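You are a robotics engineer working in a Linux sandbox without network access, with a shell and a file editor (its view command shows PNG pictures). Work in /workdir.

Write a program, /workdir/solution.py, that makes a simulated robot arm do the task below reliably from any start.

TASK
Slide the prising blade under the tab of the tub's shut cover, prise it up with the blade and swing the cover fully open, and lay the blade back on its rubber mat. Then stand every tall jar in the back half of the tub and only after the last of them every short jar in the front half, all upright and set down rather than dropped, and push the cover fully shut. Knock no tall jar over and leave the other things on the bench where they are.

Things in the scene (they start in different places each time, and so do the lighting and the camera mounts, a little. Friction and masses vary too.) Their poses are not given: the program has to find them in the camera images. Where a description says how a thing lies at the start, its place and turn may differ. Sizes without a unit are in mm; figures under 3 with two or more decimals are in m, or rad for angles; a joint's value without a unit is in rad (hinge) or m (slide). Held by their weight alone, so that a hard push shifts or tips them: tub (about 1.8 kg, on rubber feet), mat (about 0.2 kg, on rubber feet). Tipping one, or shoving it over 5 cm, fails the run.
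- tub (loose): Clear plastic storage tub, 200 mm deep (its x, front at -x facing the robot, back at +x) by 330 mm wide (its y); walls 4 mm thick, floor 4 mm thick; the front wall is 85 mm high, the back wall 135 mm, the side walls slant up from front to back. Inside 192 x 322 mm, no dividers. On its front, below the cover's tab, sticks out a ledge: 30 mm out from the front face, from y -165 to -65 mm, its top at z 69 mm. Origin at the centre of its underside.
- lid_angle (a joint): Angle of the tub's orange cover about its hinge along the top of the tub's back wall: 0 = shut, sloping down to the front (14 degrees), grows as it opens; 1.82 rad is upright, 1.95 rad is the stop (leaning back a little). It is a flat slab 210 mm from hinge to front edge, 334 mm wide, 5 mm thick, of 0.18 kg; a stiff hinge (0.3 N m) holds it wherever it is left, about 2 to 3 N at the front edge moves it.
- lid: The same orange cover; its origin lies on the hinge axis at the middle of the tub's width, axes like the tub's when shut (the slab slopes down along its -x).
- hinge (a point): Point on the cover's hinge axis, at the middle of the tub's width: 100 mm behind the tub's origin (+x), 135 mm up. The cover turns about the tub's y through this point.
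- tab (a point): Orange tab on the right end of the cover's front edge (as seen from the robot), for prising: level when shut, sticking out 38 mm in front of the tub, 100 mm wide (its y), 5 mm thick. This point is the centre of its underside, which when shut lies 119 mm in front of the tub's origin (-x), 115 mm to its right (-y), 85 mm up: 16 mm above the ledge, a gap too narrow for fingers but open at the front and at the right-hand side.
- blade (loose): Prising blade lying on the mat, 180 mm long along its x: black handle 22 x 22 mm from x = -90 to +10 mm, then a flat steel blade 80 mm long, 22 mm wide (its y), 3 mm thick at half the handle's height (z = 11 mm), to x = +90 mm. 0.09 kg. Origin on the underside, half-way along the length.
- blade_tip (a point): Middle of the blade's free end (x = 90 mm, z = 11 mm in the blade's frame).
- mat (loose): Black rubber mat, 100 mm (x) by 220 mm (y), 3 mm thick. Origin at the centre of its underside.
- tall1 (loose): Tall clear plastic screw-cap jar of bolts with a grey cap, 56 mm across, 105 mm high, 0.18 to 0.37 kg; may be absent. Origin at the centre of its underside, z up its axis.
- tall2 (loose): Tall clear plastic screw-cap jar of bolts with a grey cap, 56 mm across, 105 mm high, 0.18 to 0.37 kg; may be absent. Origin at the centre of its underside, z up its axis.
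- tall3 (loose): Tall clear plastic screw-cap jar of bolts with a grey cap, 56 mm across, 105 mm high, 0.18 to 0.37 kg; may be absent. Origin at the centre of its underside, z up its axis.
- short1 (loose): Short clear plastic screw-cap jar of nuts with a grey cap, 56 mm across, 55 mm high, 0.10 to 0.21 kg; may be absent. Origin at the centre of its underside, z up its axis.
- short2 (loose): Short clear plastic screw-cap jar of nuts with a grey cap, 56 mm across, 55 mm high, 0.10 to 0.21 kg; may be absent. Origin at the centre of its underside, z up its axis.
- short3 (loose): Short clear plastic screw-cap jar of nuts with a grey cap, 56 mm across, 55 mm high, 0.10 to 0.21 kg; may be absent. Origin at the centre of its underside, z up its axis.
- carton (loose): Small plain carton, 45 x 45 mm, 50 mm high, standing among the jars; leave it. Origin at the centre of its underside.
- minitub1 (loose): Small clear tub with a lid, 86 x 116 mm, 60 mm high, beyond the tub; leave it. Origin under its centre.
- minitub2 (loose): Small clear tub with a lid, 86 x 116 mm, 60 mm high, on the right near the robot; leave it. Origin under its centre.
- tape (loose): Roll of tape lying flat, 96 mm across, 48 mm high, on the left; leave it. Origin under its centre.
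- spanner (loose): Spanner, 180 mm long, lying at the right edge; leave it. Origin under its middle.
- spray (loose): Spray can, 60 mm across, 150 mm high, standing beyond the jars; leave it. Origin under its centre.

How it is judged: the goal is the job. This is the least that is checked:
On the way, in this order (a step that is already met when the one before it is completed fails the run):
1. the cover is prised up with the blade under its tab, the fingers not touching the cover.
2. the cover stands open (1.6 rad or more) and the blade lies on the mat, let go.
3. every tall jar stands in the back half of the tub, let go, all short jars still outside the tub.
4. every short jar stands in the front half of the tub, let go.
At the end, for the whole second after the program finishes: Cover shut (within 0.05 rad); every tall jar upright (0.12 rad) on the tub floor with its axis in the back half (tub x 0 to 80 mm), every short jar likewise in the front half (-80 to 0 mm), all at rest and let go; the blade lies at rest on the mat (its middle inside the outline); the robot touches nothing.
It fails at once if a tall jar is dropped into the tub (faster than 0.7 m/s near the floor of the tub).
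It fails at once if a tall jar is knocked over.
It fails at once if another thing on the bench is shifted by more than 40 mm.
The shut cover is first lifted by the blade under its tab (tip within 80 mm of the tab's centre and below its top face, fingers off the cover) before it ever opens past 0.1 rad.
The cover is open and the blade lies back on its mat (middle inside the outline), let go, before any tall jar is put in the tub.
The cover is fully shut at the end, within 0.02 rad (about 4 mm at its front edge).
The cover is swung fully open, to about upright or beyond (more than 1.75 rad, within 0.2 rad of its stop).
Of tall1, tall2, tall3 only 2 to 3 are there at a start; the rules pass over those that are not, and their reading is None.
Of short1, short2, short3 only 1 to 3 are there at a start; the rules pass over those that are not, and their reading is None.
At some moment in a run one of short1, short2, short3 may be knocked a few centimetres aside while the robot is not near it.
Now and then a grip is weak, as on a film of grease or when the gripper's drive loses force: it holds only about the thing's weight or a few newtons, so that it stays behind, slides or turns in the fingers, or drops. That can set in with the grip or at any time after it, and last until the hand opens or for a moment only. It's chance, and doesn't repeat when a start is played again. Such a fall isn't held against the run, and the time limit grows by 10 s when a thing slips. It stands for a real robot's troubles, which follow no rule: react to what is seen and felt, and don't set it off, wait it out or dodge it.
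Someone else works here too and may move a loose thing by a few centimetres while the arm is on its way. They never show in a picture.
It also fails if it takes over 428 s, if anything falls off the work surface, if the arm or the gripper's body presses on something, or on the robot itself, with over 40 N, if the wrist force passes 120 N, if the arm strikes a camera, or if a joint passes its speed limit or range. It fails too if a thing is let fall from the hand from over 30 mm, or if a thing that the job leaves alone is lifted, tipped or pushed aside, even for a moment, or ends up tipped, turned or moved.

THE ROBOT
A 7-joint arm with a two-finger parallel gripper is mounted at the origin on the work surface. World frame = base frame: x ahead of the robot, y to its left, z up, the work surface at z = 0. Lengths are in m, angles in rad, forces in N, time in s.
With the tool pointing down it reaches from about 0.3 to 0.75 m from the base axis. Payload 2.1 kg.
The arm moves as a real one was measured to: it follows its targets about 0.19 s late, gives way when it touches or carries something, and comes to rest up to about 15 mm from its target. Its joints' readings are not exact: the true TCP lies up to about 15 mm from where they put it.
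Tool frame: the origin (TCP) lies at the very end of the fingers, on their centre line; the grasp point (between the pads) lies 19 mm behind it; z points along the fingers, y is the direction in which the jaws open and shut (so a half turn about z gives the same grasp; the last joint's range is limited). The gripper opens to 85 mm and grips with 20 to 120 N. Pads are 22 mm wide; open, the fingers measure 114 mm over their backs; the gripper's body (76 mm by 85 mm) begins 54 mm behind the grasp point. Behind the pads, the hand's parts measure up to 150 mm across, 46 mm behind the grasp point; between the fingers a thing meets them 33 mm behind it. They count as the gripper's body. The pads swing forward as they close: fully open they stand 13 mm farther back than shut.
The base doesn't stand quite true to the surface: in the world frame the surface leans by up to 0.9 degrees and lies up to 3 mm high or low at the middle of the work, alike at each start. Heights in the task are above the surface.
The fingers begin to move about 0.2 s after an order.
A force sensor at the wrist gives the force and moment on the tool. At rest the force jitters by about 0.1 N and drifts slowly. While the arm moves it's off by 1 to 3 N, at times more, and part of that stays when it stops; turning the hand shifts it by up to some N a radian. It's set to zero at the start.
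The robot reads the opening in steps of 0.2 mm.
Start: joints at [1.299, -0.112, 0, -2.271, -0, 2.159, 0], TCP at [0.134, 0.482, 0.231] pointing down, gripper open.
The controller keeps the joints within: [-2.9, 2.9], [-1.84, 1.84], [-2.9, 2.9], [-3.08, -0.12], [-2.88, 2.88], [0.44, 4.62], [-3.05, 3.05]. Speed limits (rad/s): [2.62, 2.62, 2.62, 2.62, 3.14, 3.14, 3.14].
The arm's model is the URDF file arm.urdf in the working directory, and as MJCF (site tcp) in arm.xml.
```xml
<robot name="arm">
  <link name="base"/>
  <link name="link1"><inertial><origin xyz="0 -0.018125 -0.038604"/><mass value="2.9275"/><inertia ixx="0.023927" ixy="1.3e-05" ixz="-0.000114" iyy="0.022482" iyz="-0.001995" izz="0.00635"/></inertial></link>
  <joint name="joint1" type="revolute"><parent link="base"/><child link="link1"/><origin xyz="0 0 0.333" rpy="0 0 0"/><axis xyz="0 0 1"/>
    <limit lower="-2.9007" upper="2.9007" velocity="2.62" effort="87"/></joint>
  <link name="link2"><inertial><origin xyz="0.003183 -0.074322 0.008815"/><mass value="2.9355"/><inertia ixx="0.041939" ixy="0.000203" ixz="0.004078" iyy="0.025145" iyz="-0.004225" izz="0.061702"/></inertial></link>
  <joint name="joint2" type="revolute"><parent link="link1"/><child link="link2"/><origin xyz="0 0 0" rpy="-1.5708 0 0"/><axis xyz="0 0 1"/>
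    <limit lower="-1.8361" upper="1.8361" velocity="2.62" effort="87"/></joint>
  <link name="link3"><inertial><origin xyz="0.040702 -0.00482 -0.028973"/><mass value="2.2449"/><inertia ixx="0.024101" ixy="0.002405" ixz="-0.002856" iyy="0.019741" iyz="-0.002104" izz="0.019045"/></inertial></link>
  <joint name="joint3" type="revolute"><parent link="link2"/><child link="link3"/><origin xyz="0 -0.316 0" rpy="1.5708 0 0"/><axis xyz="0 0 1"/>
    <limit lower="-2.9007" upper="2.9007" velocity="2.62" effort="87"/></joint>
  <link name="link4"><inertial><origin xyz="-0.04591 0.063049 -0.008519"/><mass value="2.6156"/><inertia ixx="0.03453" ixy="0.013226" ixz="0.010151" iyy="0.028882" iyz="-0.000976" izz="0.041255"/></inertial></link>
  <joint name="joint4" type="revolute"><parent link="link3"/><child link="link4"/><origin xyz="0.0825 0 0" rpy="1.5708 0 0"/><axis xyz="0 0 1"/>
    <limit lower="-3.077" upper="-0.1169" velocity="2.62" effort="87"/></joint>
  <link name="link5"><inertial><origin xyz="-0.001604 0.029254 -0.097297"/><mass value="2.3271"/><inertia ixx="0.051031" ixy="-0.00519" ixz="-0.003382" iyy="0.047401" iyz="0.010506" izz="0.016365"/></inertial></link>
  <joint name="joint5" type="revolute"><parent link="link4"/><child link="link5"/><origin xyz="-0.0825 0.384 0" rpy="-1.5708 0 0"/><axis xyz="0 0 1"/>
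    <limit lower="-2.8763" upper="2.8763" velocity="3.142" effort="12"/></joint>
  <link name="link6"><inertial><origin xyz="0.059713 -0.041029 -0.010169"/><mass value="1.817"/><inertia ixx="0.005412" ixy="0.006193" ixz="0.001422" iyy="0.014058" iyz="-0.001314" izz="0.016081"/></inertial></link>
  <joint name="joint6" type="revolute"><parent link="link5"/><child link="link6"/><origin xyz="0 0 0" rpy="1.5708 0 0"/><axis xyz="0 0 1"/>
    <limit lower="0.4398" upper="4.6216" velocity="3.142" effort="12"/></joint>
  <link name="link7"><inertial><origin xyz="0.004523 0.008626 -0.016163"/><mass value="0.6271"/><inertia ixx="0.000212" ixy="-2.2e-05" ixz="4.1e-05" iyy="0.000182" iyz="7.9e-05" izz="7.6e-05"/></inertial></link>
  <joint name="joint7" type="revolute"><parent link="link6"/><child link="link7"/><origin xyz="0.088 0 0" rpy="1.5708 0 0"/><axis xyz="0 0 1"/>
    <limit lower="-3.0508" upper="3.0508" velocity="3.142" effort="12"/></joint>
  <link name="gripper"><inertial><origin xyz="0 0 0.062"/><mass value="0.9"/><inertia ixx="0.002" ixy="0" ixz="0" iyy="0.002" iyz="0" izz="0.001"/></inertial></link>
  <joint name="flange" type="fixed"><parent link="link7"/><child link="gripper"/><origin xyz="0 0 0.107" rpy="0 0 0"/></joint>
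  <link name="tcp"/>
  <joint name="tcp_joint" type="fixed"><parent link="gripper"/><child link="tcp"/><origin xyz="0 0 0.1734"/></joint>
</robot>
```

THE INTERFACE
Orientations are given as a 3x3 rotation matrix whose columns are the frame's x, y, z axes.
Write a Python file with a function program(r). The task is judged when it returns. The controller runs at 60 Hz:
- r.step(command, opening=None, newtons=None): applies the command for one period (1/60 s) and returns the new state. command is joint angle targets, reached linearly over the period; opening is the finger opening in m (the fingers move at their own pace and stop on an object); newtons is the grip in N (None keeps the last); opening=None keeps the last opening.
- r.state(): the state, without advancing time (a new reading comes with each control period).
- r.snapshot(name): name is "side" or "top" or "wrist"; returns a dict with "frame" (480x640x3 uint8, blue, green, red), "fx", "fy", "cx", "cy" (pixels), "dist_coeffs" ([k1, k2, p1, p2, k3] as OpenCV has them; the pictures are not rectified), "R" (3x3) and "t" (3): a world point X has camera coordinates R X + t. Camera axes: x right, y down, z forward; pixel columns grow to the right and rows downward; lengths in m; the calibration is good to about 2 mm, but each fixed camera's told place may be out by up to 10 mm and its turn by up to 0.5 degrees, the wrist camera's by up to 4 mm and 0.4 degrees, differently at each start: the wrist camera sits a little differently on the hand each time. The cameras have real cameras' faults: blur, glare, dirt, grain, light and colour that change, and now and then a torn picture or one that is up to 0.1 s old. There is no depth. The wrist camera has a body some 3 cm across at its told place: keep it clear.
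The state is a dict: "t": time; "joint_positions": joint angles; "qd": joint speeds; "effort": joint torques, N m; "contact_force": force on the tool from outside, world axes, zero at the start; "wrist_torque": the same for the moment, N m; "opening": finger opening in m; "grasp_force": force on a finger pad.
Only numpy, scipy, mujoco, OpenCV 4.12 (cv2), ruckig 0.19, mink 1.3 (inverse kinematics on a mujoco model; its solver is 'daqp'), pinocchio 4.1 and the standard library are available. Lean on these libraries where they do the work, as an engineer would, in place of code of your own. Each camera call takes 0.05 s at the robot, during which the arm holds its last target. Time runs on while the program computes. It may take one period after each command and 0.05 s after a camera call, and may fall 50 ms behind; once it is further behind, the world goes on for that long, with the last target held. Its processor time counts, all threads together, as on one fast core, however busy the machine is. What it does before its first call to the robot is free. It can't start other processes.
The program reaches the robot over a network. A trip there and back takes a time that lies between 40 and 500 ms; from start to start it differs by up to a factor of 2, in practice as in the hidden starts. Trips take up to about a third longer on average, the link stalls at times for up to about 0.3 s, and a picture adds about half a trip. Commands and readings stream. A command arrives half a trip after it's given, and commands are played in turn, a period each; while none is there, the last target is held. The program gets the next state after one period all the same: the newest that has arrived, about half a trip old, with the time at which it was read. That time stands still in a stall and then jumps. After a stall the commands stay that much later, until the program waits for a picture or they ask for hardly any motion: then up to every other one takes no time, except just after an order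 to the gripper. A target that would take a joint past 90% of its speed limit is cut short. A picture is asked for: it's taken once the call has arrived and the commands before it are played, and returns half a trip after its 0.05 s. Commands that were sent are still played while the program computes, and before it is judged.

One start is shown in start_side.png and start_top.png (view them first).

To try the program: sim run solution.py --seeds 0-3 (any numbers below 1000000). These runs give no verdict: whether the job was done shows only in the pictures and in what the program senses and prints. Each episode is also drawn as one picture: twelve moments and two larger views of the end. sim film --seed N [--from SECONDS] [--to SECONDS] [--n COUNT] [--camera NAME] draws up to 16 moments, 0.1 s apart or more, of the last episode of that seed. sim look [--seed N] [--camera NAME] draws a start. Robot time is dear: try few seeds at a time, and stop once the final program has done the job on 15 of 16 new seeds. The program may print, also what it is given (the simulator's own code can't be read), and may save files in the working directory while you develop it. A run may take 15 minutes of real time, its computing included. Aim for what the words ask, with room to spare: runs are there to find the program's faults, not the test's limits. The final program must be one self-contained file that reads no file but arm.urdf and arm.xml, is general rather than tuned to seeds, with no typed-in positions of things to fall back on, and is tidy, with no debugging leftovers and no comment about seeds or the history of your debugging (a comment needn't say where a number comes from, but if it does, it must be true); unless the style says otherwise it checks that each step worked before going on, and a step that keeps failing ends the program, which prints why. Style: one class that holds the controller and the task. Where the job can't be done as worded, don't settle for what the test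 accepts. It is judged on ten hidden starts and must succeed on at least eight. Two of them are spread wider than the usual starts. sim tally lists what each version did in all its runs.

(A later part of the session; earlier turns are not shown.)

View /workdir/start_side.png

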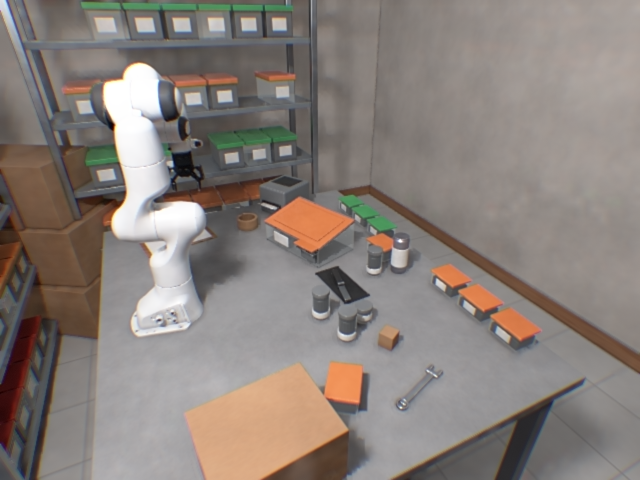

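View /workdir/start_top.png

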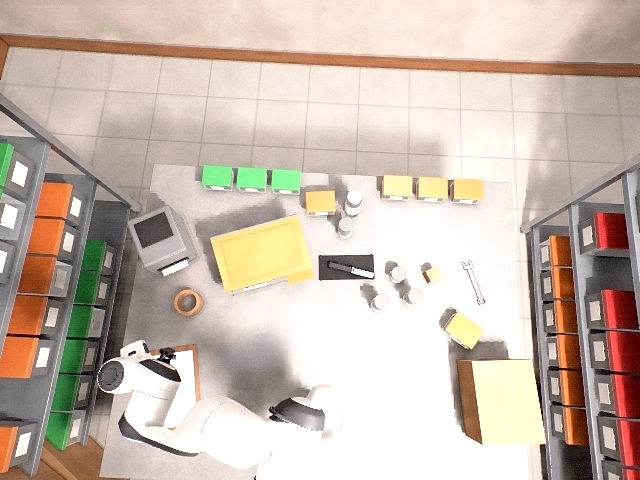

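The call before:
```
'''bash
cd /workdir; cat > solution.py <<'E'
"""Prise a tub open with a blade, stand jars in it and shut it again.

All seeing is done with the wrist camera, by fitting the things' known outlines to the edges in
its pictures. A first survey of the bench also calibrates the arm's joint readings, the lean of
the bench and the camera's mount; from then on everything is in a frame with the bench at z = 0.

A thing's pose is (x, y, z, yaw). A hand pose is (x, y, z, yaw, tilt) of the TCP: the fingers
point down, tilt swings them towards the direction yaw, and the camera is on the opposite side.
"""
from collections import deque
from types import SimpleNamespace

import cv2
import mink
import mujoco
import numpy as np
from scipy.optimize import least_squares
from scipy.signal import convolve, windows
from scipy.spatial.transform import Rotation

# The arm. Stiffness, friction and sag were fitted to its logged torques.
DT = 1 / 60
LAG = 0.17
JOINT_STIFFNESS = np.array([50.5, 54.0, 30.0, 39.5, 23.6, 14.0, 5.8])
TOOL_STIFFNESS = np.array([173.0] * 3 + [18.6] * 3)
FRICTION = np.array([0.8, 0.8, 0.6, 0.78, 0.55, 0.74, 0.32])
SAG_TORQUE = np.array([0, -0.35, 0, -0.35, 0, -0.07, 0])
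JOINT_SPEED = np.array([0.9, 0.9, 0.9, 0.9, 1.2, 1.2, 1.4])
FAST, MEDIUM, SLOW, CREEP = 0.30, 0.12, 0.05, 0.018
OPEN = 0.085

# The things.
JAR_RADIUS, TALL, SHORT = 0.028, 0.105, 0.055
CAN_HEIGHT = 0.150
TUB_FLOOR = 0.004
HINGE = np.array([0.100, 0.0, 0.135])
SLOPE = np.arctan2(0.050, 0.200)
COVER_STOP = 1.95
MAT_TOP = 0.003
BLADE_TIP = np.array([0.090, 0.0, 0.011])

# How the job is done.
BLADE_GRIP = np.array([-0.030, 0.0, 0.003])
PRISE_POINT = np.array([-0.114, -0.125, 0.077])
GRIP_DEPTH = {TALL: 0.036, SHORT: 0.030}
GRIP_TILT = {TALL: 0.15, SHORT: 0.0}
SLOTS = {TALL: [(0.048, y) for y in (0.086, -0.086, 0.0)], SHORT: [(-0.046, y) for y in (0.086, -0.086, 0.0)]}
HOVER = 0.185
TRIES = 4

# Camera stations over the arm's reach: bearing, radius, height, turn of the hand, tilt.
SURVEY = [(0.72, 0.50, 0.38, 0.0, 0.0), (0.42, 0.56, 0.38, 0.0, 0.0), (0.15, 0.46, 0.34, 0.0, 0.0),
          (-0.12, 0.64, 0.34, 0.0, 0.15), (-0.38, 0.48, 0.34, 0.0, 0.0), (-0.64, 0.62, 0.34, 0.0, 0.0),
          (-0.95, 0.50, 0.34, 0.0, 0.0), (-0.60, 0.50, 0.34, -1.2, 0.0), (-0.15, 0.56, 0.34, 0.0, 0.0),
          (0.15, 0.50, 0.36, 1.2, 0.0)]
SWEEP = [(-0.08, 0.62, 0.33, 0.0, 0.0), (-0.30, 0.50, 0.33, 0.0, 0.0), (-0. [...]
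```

View /workdir/pics/m.png

```text
  20.5 s  found 1 tall and 3 short jars
0 time 2.845097119 res 0.5764538975172536
[-0.0025 -0.0005 -0.0097  0.0202 -0.0018  0.0185 -0.0017  0.0072  0.0004 -0.0002  0.0004  0.003   0.002   0.0013 -0.0049]
[0.4848 0.2519 0.     0.3895] [ 0.5571 -0.0679  0.     -0.103 ] [ 0.5361 -0.0761  0.0056  4.1638]
    0.055 [ 0.4024 -0.4552  0.055 ] 1.59
    0.105 [ 0.5221 -0.2609  0.105 ] 1.58
    0.055 [ 0.6112 -0.248   0.055 ] 1.52
    0.055 [ 0.2969 -0.324   0.055 ] 1.45
    0.15 [ 0.4868 -0.058   0.1505] 0.78
    0.15 [ 0.7352 -0.2867  0.1522] 0.72
  34.8 s  found 2 tall and 2 short jars
1 time 3.8419738299999997 res 0.6760559795523992
[-0.0005 -0.0078 -0.017   0.0041  0.0227  0.0308  0.0009  0.0071 -0.0019 -0.0004 -0.     -0.0015  0.0049 -0.0238 -0.0056]
[0.5279 0.247  0.     0.25  ] [ 0.5015 -0.1129  0.     -0.1271] [ 0.5129 -0.1316  0.0041  4.4043]
    0.105 [ 0.3078 -0.3841  0.105 ] 1.76
    0.15 [ 0.7404 -0.15    0.1539] 1.73
    0.105 [ 0.556  -0.3198  0.105 ] 1.67
    0.055 [ 0.6457 -0.1176  0.055 ] 1.21
    0.055 [ 0.8116 -0.1717  0.055 ] 0.95
  34.8 s  found 3 tall and 1 short jars
2 time 3.7222801189999988 res 0.598607676340525
[ 0.0196 -0.0028 -0.0008  0.0149  0.0018  0.0151 -0.0015  0.0094 -0.0104 -0.0003 -0.0008  0.0022  0.0013 -0.0005  0.0004]
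[0.4838 0.3068 0.     0.4369] [ 0.4697 -0.0756  0.      0.119 ] [ 0.475  -0.0692  0.0036  4.9241]
    0.15 [ 0.8251 -0.0949  0.1425] 1.72
    0.105 [ 0.3528 -0.3307  0.105 ] 1.58
    0.105 [ 0.5324 -0.3482  0.105 ] 1.45
    0.055 [ 0.4743 -0.2426  0.055 ] 1.36
    0.105 [ 0.7584 -0.0932  0.105 ] 0.9
  20.6 s  found 2 tall and 2 short jars
3 time 3.908327967 res 0.7531159451397388
[ 0.023  -0.0062  0.0013  0.012  -0.0004  0.0226 -0.0027  0.0051 -0.0137  0.0022 -0.0002  0.0003  0.002  -0.0069  0.0007]
[0.6082 0.1284 0.     0.3296] [ 0.4539 -0.1111  0.     -0.0642] [ 0.4585 -0.1179  0.0033  1.6139]
    0.105 [ 0.4921 -0.4091  0.105 ] 1.54
    0.15 [ 0.8211 -0.0925  0.1437] 1.54
    0.105 [ 0.5365 -0.2162  0.105 ] 1.46
    0.055 [ 0.3526 -0.3548  0.055 ] 1.4
    0.055 [ 0.6389 -0.0953  0.055 ] 1.21
    0.15 [ 0.7272 -0.0913  0.1493] 0.81
  24.1 s  found 3 tall and 3 short jars
4 time 4.149755791999997 res 0.6871224615043352
[ 0.026  -0.0025  0.0105  0.0097 -0.0125  0.0239 -0.0019  0.0025 -0.0043  0.0009 -0.0004  0.0015  0.0061 -0.0007 -0.0073]
[0.5589 0.1872 0.     0.4396] [ 0.4352 -0.2003  0.     -0.0455] [ 0.4457 -0.2047  0.0038  1.2506]
    0.15 [ 0.8004 -0.1059  0.1444] 1.67
    0.105 [ 0.4893 -0.4187  0.105 ] 1.67
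    0.105 [ 0.5614 -0.3279  0.105 ] 1.64
    0.105 [ 0.3954 -0.3959  0.105 ] 1.46
    0.055 [ 0.6032 -0.1857  0.055 ] 1.35
    0.055 [ 0.6475 -0.2174  0.055 ] 0.97
    0.055 [ 0.6388 -0.2726  0.055 ] 0.79
  22.7 s  found 2 tall and 3 short jars
5 time 3.8760917389999996 res 0.8227288975443178
[ 0.0263 -0.0061  0.0051 -0.0004  0.0074  0.0307 -0.0003  0.0034 -0.0084  0.0052  0.0022 -0.0015  0.0162 -0.0187 -0.0079]
[0.5359 0.2631 0.     0.3031] [ 0.4917 -0.0998  0.     -0.1534] [ 0.4973 -0.1068  0.0057  1.1634]
    0.055 [ 0.6736 -0.1181  0.055 ] 1.54
    0.15 [ 0.7727 -0.1203  0.1488] 1.53
    0.105 [ 0.3387 -0.3453  0.105 ] 1.52
    0.055 [ 0.5809 -0.2688  0.055 ] 1.51
    0.105 [ 0.5135 -0.44    0.105 ] 1.4
    0.055 [ 0.5619 -0.3632  0.055 ] 1.3
```

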